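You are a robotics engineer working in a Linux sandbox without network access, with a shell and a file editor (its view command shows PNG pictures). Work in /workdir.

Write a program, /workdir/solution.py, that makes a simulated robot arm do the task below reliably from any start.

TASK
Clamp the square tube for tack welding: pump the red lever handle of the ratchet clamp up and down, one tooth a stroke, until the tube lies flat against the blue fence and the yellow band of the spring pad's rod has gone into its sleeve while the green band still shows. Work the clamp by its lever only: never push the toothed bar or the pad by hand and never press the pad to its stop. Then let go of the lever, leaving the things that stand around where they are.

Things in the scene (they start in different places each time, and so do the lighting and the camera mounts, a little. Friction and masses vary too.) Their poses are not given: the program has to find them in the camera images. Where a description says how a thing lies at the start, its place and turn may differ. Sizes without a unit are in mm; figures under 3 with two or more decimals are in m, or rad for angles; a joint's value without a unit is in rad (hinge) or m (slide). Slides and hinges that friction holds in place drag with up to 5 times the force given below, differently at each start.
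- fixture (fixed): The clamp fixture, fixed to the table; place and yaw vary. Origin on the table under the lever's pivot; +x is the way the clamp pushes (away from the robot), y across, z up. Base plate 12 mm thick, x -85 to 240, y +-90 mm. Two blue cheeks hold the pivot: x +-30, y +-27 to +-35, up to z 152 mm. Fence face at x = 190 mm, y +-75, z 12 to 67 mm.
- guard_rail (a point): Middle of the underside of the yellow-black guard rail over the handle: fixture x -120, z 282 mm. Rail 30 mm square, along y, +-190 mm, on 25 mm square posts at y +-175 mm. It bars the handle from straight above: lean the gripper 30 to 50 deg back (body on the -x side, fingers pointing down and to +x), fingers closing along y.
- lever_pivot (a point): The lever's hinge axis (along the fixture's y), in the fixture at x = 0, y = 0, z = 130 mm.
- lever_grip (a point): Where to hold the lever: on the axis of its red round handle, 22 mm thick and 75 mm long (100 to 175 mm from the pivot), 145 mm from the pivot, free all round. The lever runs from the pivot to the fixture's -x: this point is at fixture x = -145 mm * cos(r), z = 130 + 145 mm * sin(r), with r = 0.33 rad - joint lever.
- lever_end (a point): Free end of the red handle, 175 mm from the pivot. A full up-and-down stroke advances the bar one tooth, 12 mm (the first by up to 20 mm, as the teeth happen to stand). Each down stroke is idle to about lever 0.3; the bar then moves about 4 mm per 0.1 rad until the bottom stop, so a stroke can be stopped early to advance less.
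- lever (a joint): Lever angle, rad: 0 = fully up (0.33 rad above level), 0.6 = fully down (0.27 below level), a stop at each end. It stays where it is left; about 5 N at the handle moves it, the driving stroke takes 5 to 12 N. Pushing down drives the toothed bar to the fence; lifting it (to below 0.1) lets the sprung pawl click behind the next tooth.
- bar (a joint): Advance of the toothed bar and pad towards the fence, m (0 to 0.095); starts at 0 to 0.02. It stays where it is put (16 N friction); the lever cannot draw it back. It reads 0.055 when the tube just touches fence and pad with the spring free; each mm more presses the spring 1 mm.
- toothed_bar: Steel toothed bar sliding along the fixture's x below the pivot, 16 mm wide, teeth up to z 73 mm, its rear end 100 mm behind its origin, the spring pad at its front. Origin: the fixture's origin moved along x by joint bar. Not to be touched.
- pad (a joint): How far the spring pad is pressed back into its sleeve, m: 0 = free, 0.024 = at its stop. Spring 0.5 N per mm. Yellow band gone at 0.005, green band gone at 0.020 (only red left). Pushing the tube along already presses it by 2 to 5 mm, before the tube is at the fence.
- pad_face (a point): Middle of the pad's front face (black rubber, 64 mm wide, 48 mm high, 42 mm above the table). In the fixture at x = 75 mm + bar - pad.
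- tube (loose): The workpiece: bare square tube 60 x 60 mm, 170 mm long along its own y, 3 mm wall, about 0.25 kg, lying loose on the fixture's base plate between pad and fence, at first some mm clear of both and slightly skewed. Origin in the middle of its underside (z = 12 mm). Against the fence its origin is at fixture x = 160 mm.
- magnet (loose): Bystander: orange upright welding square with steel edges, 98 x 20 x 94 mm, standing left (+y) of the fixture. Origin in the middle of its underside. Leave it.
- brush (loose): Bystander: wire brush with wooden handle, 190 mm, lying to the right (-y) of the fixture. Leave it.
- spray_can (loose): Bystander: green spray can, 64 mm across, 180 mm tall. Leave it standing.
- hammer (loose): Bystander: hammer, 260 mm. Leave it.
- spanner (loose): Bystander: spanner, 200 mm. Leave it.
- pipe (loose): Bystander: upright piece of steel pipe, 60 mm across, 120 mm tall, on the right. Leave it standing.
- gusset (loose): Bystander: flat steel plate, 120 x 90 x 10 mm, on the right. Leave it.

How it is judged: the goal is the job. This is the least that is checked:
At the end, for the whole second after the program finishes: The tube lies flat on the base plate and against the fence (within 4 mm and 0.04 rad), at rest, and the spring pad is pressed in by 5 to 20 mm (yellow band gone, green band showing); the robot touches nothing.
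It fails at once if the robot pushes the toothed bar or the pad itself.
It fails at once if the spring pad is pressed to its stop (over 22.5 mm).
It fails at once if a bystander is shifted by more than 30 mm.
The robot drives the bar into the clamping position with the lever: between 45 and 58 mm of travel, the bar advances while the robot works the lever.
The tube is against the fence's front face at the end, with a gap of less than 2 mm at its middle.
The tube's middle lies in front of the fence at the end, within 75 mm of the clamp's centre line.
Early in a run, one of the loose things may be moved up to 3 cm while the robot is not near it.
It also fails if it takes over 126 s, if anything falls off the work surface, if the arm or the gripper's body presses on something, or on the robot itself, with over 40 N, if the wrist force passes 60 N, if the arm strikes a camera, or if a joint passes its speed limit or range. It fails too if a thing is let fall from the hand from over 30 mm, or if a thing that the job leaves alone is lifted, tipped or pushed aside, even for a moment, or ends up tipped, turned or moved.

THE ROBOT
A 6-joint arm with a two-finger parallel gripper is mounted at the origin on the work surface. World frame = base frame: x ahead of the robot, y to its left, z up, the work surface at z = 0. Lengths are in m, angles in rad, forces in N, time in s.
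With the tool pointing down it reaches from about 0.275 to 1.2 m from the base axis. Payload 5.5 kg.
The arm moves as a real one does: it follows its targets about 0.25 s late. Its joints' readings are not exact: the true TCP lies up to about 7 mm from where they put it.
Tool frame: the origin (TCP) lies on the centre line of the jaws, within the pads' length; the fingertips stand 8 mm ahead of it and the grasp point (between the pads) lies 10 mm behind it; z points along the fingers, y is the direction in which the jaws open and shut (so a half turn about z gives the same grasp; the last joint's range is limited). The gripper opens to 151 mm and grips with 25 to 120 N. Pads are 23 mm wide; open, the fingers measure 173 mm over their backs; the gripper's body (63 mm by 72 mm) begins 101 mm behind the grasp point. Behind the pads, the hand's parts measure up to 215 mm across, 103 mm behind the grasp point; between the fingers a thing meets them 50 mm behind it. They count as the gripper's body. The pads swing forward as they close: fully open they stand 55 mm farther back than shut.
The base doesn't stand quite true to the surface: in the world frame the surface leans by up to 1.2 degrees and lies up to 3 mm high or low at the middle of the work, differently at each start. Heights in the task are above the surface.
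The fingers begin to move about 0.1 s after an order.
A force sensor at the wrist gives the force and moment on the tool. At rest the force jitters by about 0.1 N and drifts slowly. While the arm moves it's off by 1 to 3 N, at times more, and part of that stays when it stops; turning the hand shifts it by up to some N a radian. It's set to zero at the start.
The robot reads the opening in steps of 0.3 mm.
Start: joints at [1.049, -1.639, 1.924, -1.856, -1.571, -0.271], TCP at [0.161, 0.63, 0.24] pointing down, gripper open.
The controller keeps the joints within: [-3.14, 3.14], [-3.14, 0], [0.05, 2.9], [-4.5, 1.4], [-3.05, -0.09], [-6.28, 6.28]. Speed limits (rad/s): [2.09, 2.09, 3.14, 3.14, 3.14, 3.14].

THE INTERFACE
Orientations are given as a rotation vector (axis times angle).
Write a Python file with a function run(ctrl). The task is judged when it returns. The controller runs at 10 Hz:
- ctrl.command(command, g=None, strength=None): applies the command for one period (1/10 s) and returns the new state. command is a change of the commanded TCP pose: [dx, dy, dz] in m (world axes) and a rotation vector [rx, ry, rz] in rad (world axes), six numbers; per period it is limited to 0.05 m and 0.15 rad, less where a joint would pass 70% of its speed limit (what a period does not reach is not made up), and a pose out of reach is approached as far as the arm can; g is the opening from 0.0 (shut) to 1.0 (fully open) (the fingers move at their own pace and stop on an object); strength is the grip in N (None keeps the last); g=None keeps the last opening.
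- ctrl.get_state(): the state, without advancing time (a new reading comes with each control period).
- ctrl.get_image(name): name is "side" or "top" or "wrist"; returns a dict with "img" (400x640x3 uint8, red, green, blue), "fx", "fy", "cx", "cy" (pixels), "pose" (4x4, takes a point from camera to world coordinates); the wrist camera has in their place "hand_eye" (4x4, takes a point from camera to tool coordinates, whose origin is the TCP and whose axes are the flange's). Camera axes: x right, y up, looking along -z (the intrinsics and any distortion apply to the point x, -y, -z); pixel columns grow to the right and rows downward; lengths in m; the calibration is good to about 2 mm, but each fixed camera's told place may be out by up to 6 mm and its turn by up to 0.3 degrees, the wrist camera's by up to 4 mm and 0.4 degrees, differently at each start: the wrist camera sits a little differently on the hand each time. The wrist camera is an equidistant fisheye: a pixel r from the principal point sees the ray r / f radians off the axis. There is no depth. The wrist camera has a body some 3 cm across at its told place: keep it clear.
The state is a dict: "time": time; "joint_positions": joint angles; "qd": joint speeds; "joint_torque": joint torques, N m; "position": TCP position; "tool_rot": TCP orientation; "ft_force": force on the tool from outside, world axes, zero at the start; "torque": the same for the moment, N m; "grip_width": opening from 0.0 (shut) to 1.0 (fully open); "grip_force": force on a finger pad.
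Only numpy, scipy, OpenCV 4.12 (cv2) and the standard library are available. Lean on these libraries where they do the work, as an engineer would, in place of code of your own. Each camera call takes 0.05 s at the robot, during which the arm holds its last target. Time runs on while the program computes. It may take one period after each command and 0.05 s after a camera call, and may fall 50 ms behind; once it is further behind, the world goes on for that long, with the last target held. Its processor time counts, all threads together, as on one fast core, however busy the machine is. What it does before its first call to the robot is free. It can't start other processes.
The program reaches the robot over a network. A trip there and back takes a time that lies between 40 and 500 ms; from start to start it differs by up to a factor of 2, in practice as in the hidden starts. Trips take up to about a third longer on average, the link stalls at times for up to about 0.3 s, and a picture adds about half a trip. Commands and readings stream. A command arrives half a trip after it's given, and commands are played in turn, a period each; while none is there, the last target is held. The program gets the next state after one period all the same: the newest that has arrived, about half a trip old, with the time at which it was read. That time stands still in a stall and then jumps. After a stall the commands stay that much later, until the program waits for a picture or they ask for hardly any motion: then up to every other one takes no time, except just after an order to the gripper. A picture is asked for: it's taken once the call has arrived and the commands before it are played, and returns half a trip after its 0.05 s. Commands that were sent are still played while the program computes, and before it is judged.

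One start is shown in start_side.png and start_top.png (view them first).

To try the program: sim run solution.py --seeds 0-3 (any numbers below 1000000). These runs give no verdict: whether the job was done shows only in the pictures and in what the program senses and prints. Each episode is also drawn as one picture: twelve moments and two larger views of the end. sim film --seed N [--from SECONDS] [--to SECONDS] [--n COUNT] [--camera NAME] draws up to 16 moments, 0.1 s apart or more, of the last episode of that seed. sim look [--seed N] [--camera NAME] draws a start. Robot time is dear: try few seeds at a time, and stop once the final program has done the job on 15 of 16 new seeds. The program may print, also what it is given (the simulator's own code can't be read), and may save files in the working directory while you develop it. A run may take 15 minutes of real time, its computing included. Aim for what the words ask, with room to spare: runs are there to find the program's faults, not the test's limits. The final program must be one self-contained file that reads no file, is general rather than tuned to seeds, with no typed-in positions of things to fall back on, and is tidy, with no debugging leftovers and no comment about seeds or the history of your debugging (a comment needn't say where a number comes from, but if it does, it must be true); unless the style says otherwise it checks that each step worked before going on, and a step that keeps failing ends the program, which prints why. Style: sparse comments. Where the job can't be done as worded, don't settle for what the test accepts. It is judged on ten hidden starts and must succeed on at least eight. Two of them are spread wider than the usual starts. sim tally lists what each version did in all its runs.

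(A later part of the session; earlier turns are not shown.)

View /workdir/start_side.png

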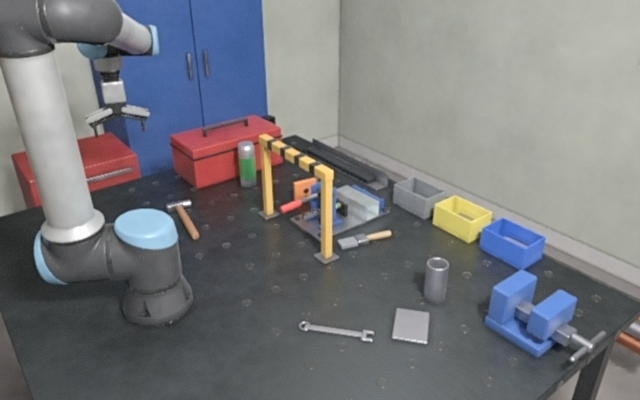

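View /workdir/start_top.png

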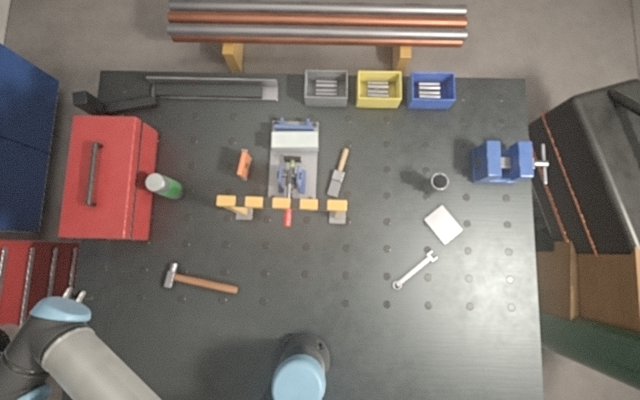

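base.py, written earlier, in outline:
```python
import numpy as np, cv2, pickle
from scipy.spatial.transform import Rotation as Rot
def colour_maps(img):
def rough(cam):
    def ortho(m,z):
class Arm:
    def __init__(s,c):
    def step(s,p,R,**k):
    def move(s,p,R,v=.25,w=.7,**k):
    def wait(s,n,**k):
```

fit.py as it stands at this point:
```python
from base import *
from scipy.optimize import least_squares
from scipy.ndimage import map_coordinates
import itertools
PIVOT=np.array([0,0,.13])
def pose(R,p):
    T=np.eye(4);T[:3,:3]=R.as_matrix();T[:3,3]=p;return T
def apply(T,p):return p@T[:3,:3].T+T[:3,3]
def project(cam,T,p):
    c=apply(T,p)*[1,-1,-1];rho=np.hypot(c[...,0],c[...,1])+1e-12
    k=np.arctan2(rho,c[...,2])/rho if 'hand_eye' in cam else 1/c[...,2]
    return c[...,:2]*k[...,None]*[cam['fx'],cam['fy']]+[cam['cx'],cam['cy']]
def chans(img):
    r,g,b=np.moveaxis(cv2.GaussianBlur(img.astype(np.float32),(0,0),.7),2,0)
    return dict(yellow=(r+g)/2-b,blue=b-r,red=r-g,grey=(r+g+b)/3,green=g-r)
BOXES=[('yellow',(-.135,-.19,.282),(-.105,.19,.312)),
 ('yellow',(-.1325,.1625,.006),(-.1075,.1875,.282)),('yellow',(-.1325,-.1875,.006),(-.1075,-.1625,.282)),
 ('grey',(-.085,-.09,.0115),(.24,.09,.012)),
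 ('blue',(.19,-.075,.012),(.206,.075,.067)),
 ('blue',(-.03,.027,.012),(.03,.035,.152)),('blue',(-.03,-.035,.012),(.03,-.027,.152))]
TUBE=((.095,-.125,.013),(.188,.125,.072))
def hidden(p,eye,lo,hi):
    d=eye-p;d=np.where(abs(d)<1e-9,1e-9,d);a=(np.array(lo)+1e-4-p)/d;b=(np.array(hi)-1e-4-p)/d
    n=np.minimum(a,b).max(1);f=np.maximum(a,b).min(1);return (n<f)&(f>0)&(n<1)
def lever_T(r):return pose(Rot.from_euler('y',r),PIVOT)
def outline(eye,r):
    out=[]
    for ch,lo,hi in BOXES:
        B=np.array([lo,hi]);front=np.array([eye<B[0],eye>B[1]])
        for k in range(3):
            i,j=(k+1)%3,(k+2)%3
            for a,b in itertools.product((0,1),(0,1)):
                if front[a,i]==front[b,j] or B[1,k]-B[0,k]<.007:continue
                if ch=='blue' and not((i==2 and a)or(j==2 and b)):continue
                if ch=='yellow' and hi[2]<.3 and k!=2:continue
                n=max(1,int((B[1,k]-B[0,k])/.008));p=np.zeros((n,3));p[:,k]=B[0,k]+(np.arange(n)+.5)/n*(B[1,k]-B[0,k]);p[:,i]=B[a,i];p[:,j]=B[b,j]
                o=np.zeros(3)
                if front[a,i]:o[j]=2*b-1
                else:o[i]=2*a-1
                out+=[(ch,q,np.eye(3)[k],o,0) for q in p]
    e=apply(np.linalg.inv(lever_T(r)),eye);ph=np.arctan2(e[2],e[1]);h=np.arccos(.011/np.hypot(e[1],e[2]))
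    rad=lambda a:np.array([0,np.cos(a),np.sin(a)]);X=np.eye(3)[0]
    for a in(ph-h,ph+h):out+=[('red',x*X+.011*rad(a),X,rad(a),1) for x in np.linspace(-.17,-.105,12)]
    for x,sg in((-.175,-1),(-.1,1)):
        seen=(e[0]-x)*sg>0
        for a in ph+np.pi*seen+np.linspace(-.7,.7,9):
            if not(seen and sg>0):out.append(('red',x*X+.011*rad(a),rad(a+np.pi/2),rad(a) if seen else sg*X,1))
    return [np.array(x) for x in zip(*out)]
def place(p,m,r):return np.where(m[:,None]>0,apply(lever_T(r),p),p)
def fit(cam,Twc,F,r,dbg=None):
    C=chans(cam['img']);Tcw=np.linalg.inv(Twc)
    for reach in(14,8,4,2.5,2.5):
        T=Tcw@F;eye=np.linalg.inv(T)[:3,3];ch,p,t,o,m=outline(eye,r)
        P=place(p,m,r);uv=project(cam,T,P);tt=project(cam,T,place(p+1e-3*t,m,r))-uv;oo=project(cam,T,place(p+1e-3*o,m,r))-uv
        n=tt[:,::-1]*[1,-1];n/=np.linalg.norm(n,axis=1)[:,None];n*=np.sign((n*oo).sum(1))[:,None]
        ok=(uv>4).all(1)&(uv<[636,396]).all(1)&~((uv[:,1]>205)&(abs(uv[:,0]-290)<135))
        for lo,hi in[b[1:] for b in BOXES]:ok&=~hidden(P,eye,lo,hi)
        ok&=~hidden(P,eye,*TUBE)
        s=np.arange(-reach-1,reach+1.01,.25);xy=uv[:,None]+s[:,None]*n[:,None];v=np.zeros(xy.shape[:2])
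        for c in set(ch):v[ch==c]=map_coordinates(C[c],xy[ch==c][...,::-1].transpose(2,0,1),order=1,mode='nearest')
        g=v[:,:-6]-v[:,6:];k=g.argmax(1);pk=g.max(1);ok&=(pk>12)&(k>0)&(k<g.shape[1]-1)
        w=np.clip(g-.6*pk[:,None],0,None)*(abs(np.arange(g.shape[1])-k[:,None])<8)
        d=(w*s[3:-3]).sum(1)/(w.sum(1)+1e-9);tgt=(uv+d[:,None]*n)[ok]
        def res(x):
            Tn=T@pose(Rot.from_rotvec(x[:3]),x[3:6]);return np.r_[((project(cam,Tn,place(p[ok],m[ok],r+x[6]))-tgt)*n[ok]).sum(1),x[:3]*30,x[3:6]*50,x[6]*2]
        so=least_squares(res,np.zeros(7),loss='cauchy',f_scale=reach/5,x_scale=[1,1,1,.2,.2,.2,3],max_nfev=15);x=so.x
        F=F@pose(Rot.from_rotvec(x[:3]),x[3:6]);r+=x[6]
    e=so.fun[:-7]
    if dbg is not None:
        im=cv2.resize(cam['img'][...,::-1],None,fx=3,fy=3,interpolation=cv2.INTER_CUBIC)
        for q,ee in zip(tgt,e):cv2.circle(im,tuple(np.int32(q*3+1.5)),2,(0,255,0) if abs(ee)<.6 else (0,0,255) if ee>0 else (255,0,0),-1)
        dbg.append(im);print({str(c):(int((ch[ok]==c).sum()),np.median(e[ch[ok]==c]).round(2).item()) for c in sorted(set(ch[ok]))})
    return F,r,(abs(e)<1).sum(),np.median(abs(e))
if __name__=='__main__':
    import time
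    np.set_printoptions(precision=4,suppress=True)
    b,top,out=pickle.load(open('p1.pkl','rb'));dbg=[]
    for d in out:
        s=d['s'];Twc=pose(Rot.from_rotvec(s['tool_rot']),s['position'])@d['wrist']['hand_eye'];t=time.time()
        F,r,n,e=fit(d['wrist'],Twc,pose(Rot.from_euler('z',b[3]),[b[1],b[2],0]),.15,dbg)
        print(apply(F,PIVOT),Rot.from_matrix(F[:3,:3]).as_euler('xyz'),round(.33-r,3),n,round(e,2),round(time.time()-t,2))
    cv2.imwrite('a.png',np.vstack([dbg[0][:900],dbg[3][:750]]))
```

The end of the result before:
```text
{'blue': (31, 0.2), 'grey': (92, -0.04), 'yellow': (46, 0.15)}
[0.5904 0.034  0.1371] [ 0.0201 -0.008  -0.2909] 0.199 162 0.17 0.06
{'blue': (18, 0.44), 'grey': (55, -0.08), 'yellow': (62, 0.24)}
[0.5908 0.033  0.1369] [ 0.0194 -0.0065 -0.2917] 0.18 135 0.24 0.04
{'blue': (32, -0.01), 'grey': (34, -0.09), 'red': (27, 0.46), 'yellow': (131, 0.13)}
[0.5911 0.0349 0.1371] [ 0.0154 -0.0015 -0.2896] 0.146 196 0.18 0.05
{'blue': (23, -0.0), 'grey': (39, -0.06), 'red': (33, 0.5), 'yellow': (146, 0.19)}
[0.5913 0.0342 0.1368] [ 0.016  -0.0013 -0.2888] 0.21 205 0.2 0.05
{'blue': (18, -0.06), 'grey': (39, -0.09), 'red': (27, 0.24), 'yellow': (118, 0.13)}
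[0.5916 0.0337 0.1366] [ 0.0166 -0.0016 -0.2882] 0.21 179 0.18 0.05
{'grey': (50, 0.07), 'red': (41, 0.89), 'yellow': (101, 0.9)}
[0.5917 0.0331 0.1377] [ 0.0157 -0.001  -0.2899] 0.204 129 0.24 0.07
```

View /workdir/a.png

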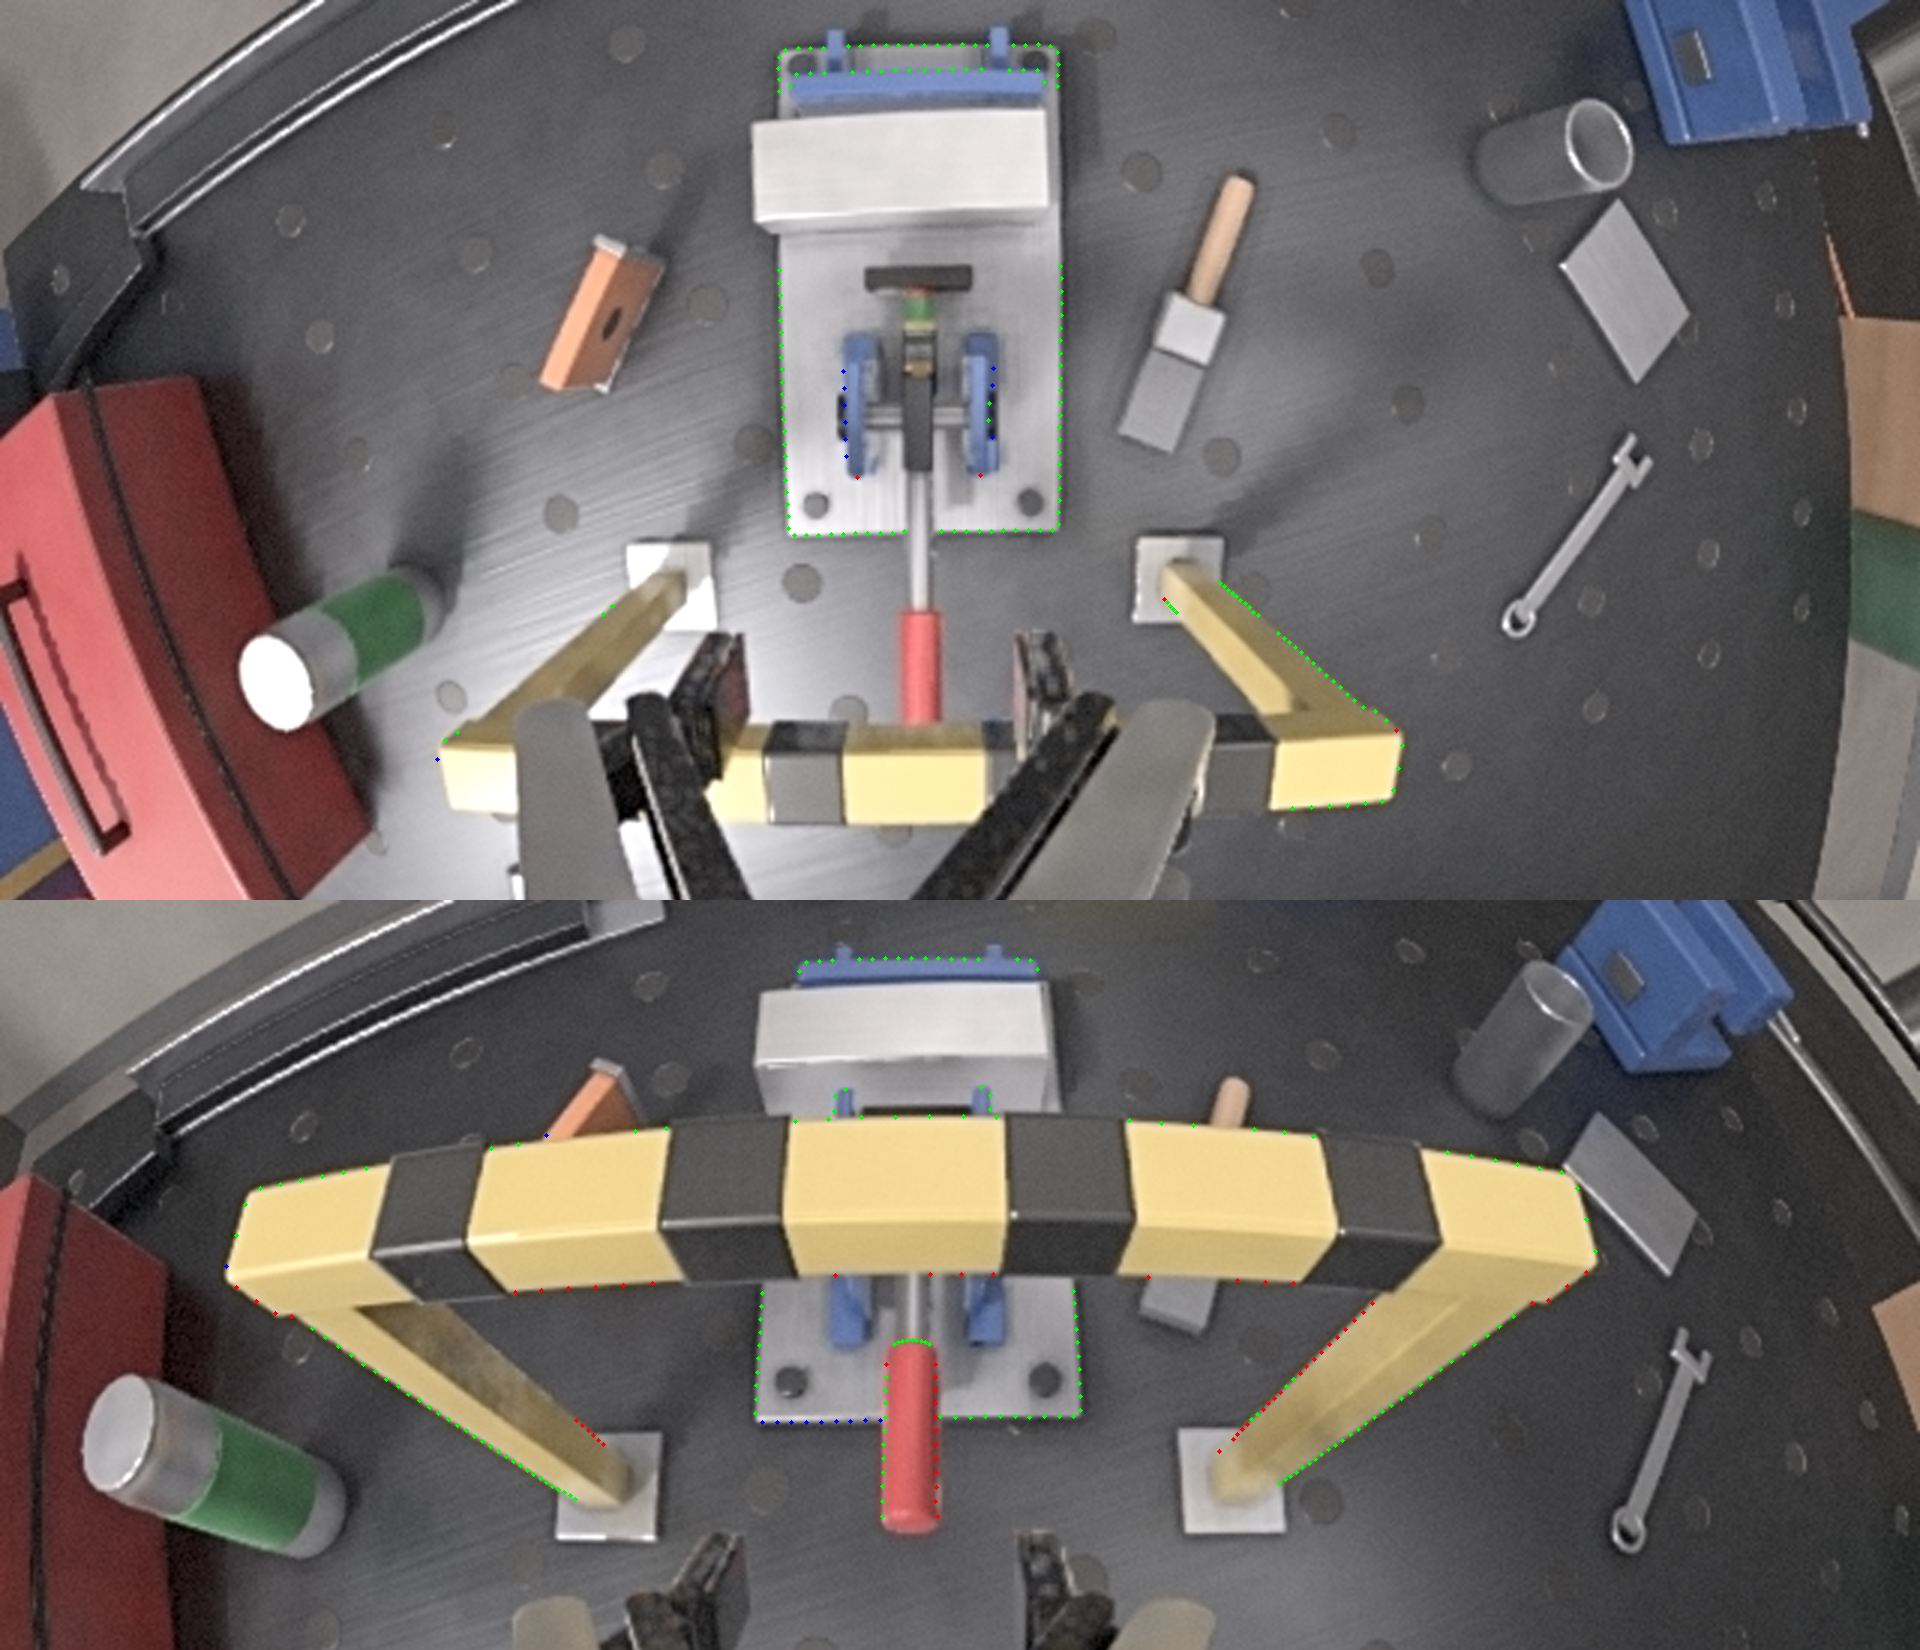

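```bash
cd /workdir; sed -i 's/~((uv\[:,1\]>205)&(abs(uv\[:,0\]-290)<135))/~((uv[:,1]>205)\&(abs(uv[:,0]-290)<135)\&((abs(uv[:,0]-297)>35)|(uv[:,1]>280)))/' fit.py
python3 - <<'E'
s=open('/workdir/fit.py').read()
s=s.replace("*n[ok]).sum(1),x[:3]*30","*n[ok]).sum(1)+x[7]*(ch[ok]=='red')+x[8]*(ch[ok]=='yellow'),x[7:],x[:3]*30").replace("np.zeros(7)","np.zeros(9)").replace(".2,.2,.2,3]",".2,.2,.2,3,100,100]").replace("so.fun[:-7]","so.fun[:-9]")
open('/workdir/fit.py','w').write(s)
E
python3 fit.py
cat > probe.py <<'E'
def run(ctrl):
    a=Arm(ctrl);top=ctrl.get_image('top');b=rough(top);out=[]
    F=pose(Rot.from_euler('z',b[3]),[b[1],b[2],0])
    def go(p,l,**k):a.move(apply(F,np.array(p)),Rot.from_matrix(F[:3,:3])*lean(l),**k)
    def shot(names=('wrist','top','side')):
        a.wait(6);d={n:ctrl.get_image(n) for n in names};a.wait(1);d['s']=s=a.s;out.append(d);print(a.s['time'],a.s['position']-a.p,a.s['joint_positions'].round(2),a.s['ft_force'].round(1))
        d['T']=pose(Rot.from_rotvec(s['tool_rot']),s['position'])@d['wrist']['hand_eye'];return d
    a.move(a.p+[0,0,.18],a.R,g=.45)
    go([-.21,0,.40],20);go([-.21,0,.27],33);d=shot()
    F,r,n,e=fit(d['wrist'],d['T'],F,.15);print(F,.33-r,n,e)
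    RF=Rot.from_matrix(F[:3,:3]);R=RF*lean(33);tz=R.apply([0,0,1])
    def arc(r):return apply(F,PIVOT+.145*np.array([-np.cos(r),0,np.sin(r)]))+.01*tz
    a.move(arc(r),R,v=.1);d=shot();print(fit(d['wrist'],d['T'],F,r)[1:])
    f0=a.s['ft_force'].copy();off=np.zeros(3);rec=[]
    def tick(r,**k):
        f=RF.inv().apply(a.s['ft_force']-f0);u=np.array([-np.cos(r),0,np.sin(r)]);t=np.array([np.sin(r),0,np.cos(r)])
        off[0]+=np.clip(f@u*1.5e-5,-4e-4,4e-4);off[1]+=np.clip(f[1]*1.5e-5,-4e-4,4e-4)
        a.step(arc(r)+RF.apply(off[0]*u+[0,off[1],0]),R,**k)
        er=RF.inv().apply(a.s['position']-a.p)*1e3
        rec.append([a.s['time'],.33-r,f@t,f@u,f[1],*off[:2]*1e3,er@t,er@u,er[1],a.s['grip_width']*151,a.s['grip_force'],RF.inv().apply(a.s['torque'])[1]]);return f@t
    for g in np.r_[np.linspace(.45,.22,5),np.linspace(.22,.1,20),np.zeros(10)]:tick(r,g=g,strength=40)
    shot()
    for tgt,lim in((-.31,32),(.37,28),(-.31,32),(.37,28),(-.31,32)):
        sg=np.sign(tgt-r)
        while (tgt-r)*sg>0:
            r+=sg*(.012 if abs(tgt-r)>.1 else .003)
            if abs(tick(r))>lim:break
        for _ in range(8):tick(r)
        shot()
        for _ in range(3):tick(r)
    a.wait(12,g=.45);shot()
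    pickle.dump((F,rec,out),open('/workdir/p2.pkl','wb'))
E
cat > mk.sh <<'E'
cat base.py > t.py; sed -e '1d' -e '/__main__/,$d' fit.py >> t.py; cat probe.py >> t.py
E
sh mk.sh; sim run t.py --seeds 0
python3 -c "
from base import *
F,rec,out=pickle.load(open('p2.pkl','rb'))
np.set_printoptions(precision=2,suppress=True,linewidth=200,threshold=100000)
for x in rec[:260]:print(' '.join('%6.2f'%v for v in x))
f=lambda x,k:cv2.resize(x,None,fx=k,fy=k,interpolation=cv2.INTER_CUBIC)
cv2.imwrite('a.png',np.vstack([np.hstack([d['wrist']['img'][:330,180:420] for d in out[1:]]),np.hstack([f(d['side']['img'][130:250,260:380],2) for d in out[1:]]),np.hstack([f(d['top']['img'][120:240,260:340],3) for d in out[1:]])])[...,::-1])"
```

View /workdir/a.png

```text
{'blue': (30, 0.36), 'grey': (92, 0.0), 'red': (27, -0.02), 'yellow': (54, 0.0)}
[0.5909 0.0344 0.1378] [ 0.0156 -0.0053 -0.2896] 0.004 197 0.19 0.08
{'blue': (23, 0.51), 'grey': (62, -0.05), 'yellow': (63, 0.01)}
[0.591  0.0331 0.1373] [ 0.0182 -0.0051 -0.2911] 0.18 147 0.14 0.06
{'blue': (32, -0.04), 'grey': (34, 0.04), 'red': (29, -0.01), 'yellow': (128, -0.02)}
[0.5901 0.0353 0.1393] [ 0.0145  0.003  -0.2894] 0.142 221 0.13 0.07
{'blue': (23, 0.05), 'grey': (39, 0.09), 'red': (42, 0.03), 'yellow': (152, -0.03)}
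[0.5907 0.0346 0.1379] [ 0.0151  0.0005 -0.2894] 0.184 239 0.16 0.07
{'blue': (18, 0.02), 'grey': (39, 0.06), 'red': (42, 0.07), 'yellow': (118, -0.03)}
[0.591  0.034  0.1377] [ 0.016  -0.0007 -0.2886] 0.184 213 0.13 0.07
{'grey': (50, 0.18), 'red': (42, 0.04), 'yellow': (101, 0.01)}
[0.5912 0.0332 0.138 ] [ 0.0166 -0.0016 -0.2899] 0.182 193 0.18 0.07
seed 0: stopped at 26.58 s: the force at the wrist passed 60 N (26.58 s, 1.2 s of it while the program computed)
  peaks (forces smoothed over 0.04 s; joint_speed as a share of its limit): {'wrist_N': 60.06, 'joint_speed': 0.27}
  printed:
    9.8417 [7.74384118e-06 1.07337479e-05 3.14437135e-05] [-0.08 -2.51  2.52 -2.15 -1.69  0.19] [ 0.1 -0.7  0.5]
    [[ 9.58415650e-01  2.85342834e-01 -4.34843906e-03  5.91372594e-01]
     [-2.85375961e-01  9.58301600e-01 -1.47852964e-02  3.64463373e-02]
     [-5.17622653e-05  1.54113995e-02  9.99881236e-01  7.78244258e-03]
     [ 0.00000000e+00  0.00000000e+00  0.00000000e+00  1.00000000e+00]] 0.1845160323908276 239 0.16428978138506117
    14.3083 [-1.41151064e-06  9.65928809e-06  1.29043296e-05] [-0.18 -2.28  2.7  -2.57 -1.61  0.1 ] [ 0.4 -0.4  0.4]
    (np.float64(0.1459571422700104), np.int64(156), np.float64(0.193533917584755))
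    20.025 [-0.00055773  0.00014042 -0.00063399] [-0.19 -2.28  2.7  -2.57 -1.61  0.09] [-22.    3.8   9.9]
seed 0 drawn, picture: /workdir/pics/film_3_0.png
1 run
Traceback (most recent call last):
  File "<string>", line 3, in <module>
    F,rec,out=pickle.load(open('p2.pkl','rb'))
                          ~~~~^^^^^^^^^^^^^^^
FileNotFoundError: [Errno 2] No such file or directory: 'p2.pkl'
```

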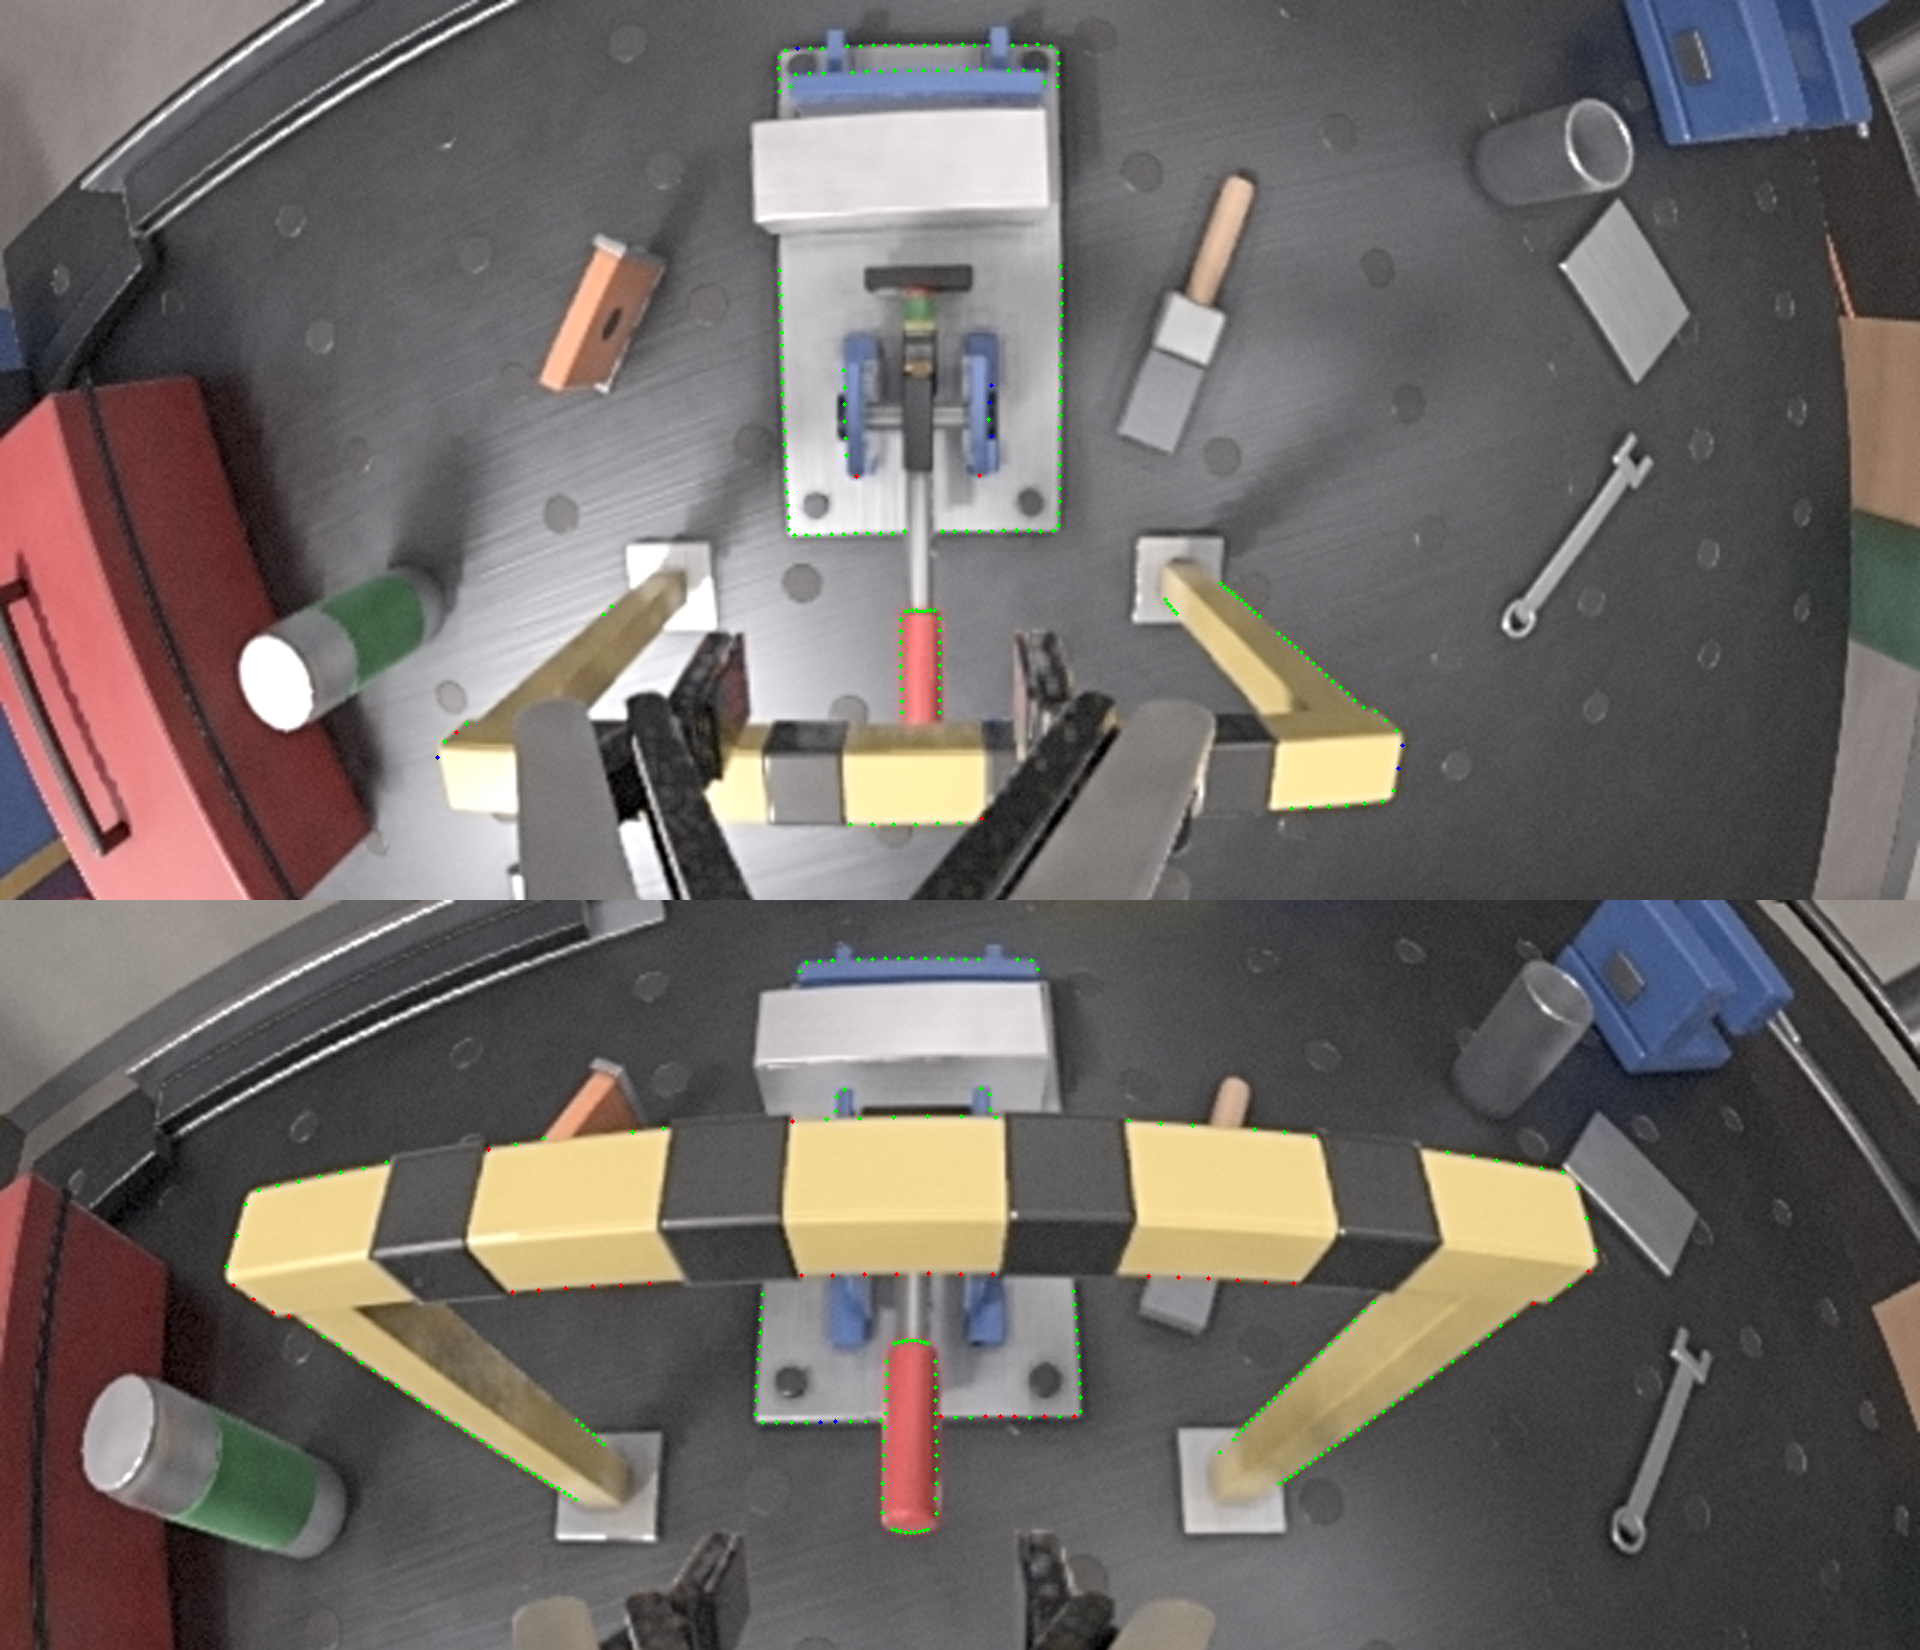

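```bash
cd /workdir; sim film --seed 0 --from 14 --to 26.5 --n 12 --camera wrist
sed -i "s|;return f@t|;print(' '.join('%6.2f'%v for v in rec[-1])) if len(rec)%2==0 else 0;return f@t|; s|^        d\['T'\]=\(.*\);return d|        d['T']=\1;pickle.dump((F,out),open('/workdir/p2.pkl','wb'));return d|" probe.py
sed -i "s|if abs(tick(r))>lim:break|tick(r)\n            if np.linalg.norm(a.s['ft_force']-f0)>38:break|" probe.py
sh mk.sh; sim run t.py --seeds 0; ls pics
```

```text
picture: /workdir/pics/part_0_0.png
seed 0: stopped at 26.58 s: the force at the wrist passed 60 N (26.58 s, 1.2 s of it while the program computed)
  peaks (forces smoothed over 0.04 s; joint_speed as a share of its limit): {'wrist_N': 60.06, 'joint_speed': 0.27}
  printed:
    9.8417 [7.74384118e-06 1.07337479e-05 3.14437135e-05] [-0.08 -2.51  2.52 -2.15 -1.69  0.19] [ 0.1 -0.7  0.5]
    [[ 9.58415650e-01  2.85342834e-01 -4.34843906e-03  5.91372594e-01]
     [-2.85375961e-01  9.58301600e-01 -1.47852964e-02  3.64463373e-02]
     [-5.17622653e-05  1.54113995e-02  9.99881236e-01  7.78244258e-03]
     [ 0.00000000e+00  0.00000000e+00  0.00000000e+00  1.00000000e+00]] 0.1845160323908276 239 0.16428978138506117
    14.3083 [-1.41151064e-06  9.65928809e-06  1.29043296e-05] [-0.18 -2.28  2.7  -2.57 -1.61  0.1 ] [ 0.4 -0.4  0.4]
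    (np.float64(0.1459571422700104), np.int64(156), np.float64(0.193533917584755))
     14.51   0.18   0.08   0.06   0.18   0.00   0.00  -0.01   0.01   0.00  67.89   0.00   1.70
     14.72   0.18   0.05   0.00   0.01   0.00   0.01   0.03   0.00   0.02  67.89   0.00   1.70
     14.92   0.18  -0.05   0.06  -0.05   0.00   0.00   0.02   0.00   0.02  59.23   0.00   1.70
     15.12   0.18  -0.08   0.10  -0.07   0.00   0.00   0.02   0.00   0.02  41.91   0.00   1.70
     15.30   0.18  -0.11   0.06  -0.07   0.00   0.00   0.02   0.00   0.02  33.25   0.00   1.70
     15.51   0.18  -0.07   0.22  -0.14   0.01  -0.00   0.01  -0.00   0.01  31.29   0.00   1.70
     15.70   0.18   0.09  -0.04  -0.08   0.01  -0.01  -0.00   0.00   0.02  29.33   0.00   1.70
     15.91   0.18   0.08   0.07  -0.10   0.01  -0.01   0.00  -0.00   0.02  27.38   0.00   1.71
     16.12   0.18  -0.02   0.09  -0.00   0.01  -0.01   0.02  -0.01   0.01  25.70   0.00   1.70
     16.32   0.18  -0.08  -0.01  -0.07   0.01  -0.01   0.04  -0.01   0.03  23.75   0.00   1.71
     16.51   0.18   0.32   0.67  -0.97   0.03  -0.02   0.06  -0.03  -0.24  21.79   3.35   2.46
     16.72   0.18   4.72   9.74  -4.45   0.24  -0.15  -0.06  -0.15  -0.14  20.67  28.23   3.85
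     16.92   0.18   4.97  13.60  -4.49   0.63  -0.28  -0.11  -0.48   0.00  20.11  38.81   4.12
     17.12   0.18   4.17  11.30  -4.10   0.99  -0.41  -0.12  -0.78   0.12  20.11  39.23   3.05
     17.32   0.18  -0.85  -0.14  -1.99   1.09  -0.49  -0.07  -0.73   0.16  20.11  40.33   0.12
     17.52   0.18  -8.19 -17.52   0.47   0.69  -0.49   0.20  -0.19   0.12  19.84  41.11  -2.58
     17.71   0.18  -9.16 -24.90   2.23  -0.01  -0.43   0.55   0.58   0.03  19.84  41.39  -3.81
    20.025 [-0.00055773  0.00014042 -0.00063399] [-0.19 -2.28  2.7  -2.57 -1.61  0.09] [-22.    3.8   9.9]
     20.12   0.20   6.42  23.81  -2.21  -0.06  -0.43   1.04   0.11   0.02  19.84  46.95   6.74
     20.32   0.22   7.03  23.63  -2.23   0.65  -0.50   4.52  -0.66   0.09  19.84  46.95   6.74
     20.50   0.24   7.50  23.38  -2.27   1.36  -0.57   7.76  -1.47   0.17  19.84  46.93   6.33
     20.73   0.27   8.33  18.17  -1.21   1.96  -0.62   9.47  -2.07   0.23  19.84  46.41   3.68
     20.92   0.29   9.85  11.31  -0.54   2.35  -0.63  10.86  -2.47   0.21  19.84  45.77   0.94
     21.12   0.32   9.50   1.05   0.58   2.47  -0.63  11.80  -2.55   0.22  19.84  44.66  -2.02
     21.32   0.34   8.94  -8.13   1.14   2.29  -0.60  12.31  -2.34   0.17  19.84  43.93  -3.91
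     21.51   0.36   7.98 -12.07   2.06   1.96  -0.54  12.88  -2.03   0.10  19.84  43.57  -4.56
     21.73   0.39   7.46 -12.17   1.59   1.59  -0.49  12.50  -1.64   0.06  19.84  43.47  -4.06
     21.93   0.41   8.10  -9.76   1.46   1.28  -0.45  12.13  -1.34  -0.00  19.84  43.53  -2.88
     22.12   0.44   8.65  -5.03   0.20   1.09  -0.44  11.66  -1.17  -0.01  19.84  43.61  -1.54
     22.30   0.46   8.65  -1.74  -0.57   1.02  -0.46  11.69  -1.15   0.01  19.84  43.61  -0.54
     22.52   0.48   8.85   1.18  -0.96   1.03  -0.48  10.85  -1.16   0.03  19.84  43.54   0.36
     22.70   0.51   9.08   2.83  -2.03   1.10  -0.52  11.11  -1.28   0.07  19.84  43.47   0.74
     22.92   0.53   9.96   3.93  -0.88   1.20  -0.56  10.72  -1.39   0.07  19.84  43.81   1.42
     23.12   0.55  12.25   5.75  -2.31   1.37  -0.62   9.26  -1.47   0.09  19.84  43.77   1.40
     23.32   0.55  13.03   6.06  -2.02   1.54  -0.68   6.82  -1.54   0.13  19.84  43.61   1.21
     23.52   0.56  12.31   4.12  -1.52   1.68  -0.73   4.46  -1.53   0.19  19.84  43.47   0.77
     23.73   0.57  11.77   2.49  -1.19   1.77  -0.77   3.76  -1.58   0.22  19.84  43.43   0.41
     23.93   0.57  11.75   1.57  -0.70   1.83  -0.79   3.62  -1.58   0.21  19.84  43.36   0.09
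     24.06   0.58  11.46   1.14   0.00   1.86  -0.80   3.95  -1.64   0.21  19.84  43.33  -0.06
     24.32   0.58  11.30   0.93  -0.09   1.89  -0.80   3.73  -1.65   0.20  19.84  43.27  -0.29
     24.50   0.59  11.90  -0.42   0.06   1.88  -0.80   4.13  -1.63   0.18  19.84  43.26  -0.32
     24.72   0.60  12.16  -0.18   0.22   1.87  -0.80   4.50  -1.62   0.18  19.84  43.27  -0.32
     24.93   0.60  11.67  -0.06   0.17   1.88  -0.80   4.61  -1.65   0.15  19.84  43.20  -0.37
     25.12   0.61  11.76  -0.32  -0.18   1.88  -0.80   4.60  -1.62   0.13  19.84  43.19  -0.34
     25.30   0.61  11.83  -0.35  -0.30   1.87  -0.81   4.72  -1.62   0.15  19.84  43.16  -0.31
     25.52   0.62  11.60  -0.23  -0.17   1.87  -0.82   4.56  -1.59   0.15  19.84  43.17  -0.34
     25.72   0.63  12.02  -0.38  -0.36   1.86  -0.82   4.59  -1.60   0.15  19.84  43.16  -0.31
     25.91   0.63  12.35  -0.19  -0.40   1.85  -0.83   4.60  -1.57   0.16  19.84  43.11  -0.28
     26.12   0.64  12.69  -0.08  -0.25   1.84  -0.84   4.53  -1.57   0.16  19.84  43.10  -0.33
     26.32   0.64  11.75  -0.56  -0.33   1.82  -0.85   4.08  -1.54   0.18  19.84  42.99  -0.23
seed 0 drawn, picture: /workdir/pics/film_4_0.png
1 run
film_2_0.png
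film_3_0.png
film_4_0.png
look_1.png
look_2.png
look_3.png
look_4.png
look_5.png
look_6.png
part_0_0.png
```

View /workdir/pics/part_0_0.png

View /workdir/pics/film_4_0.png

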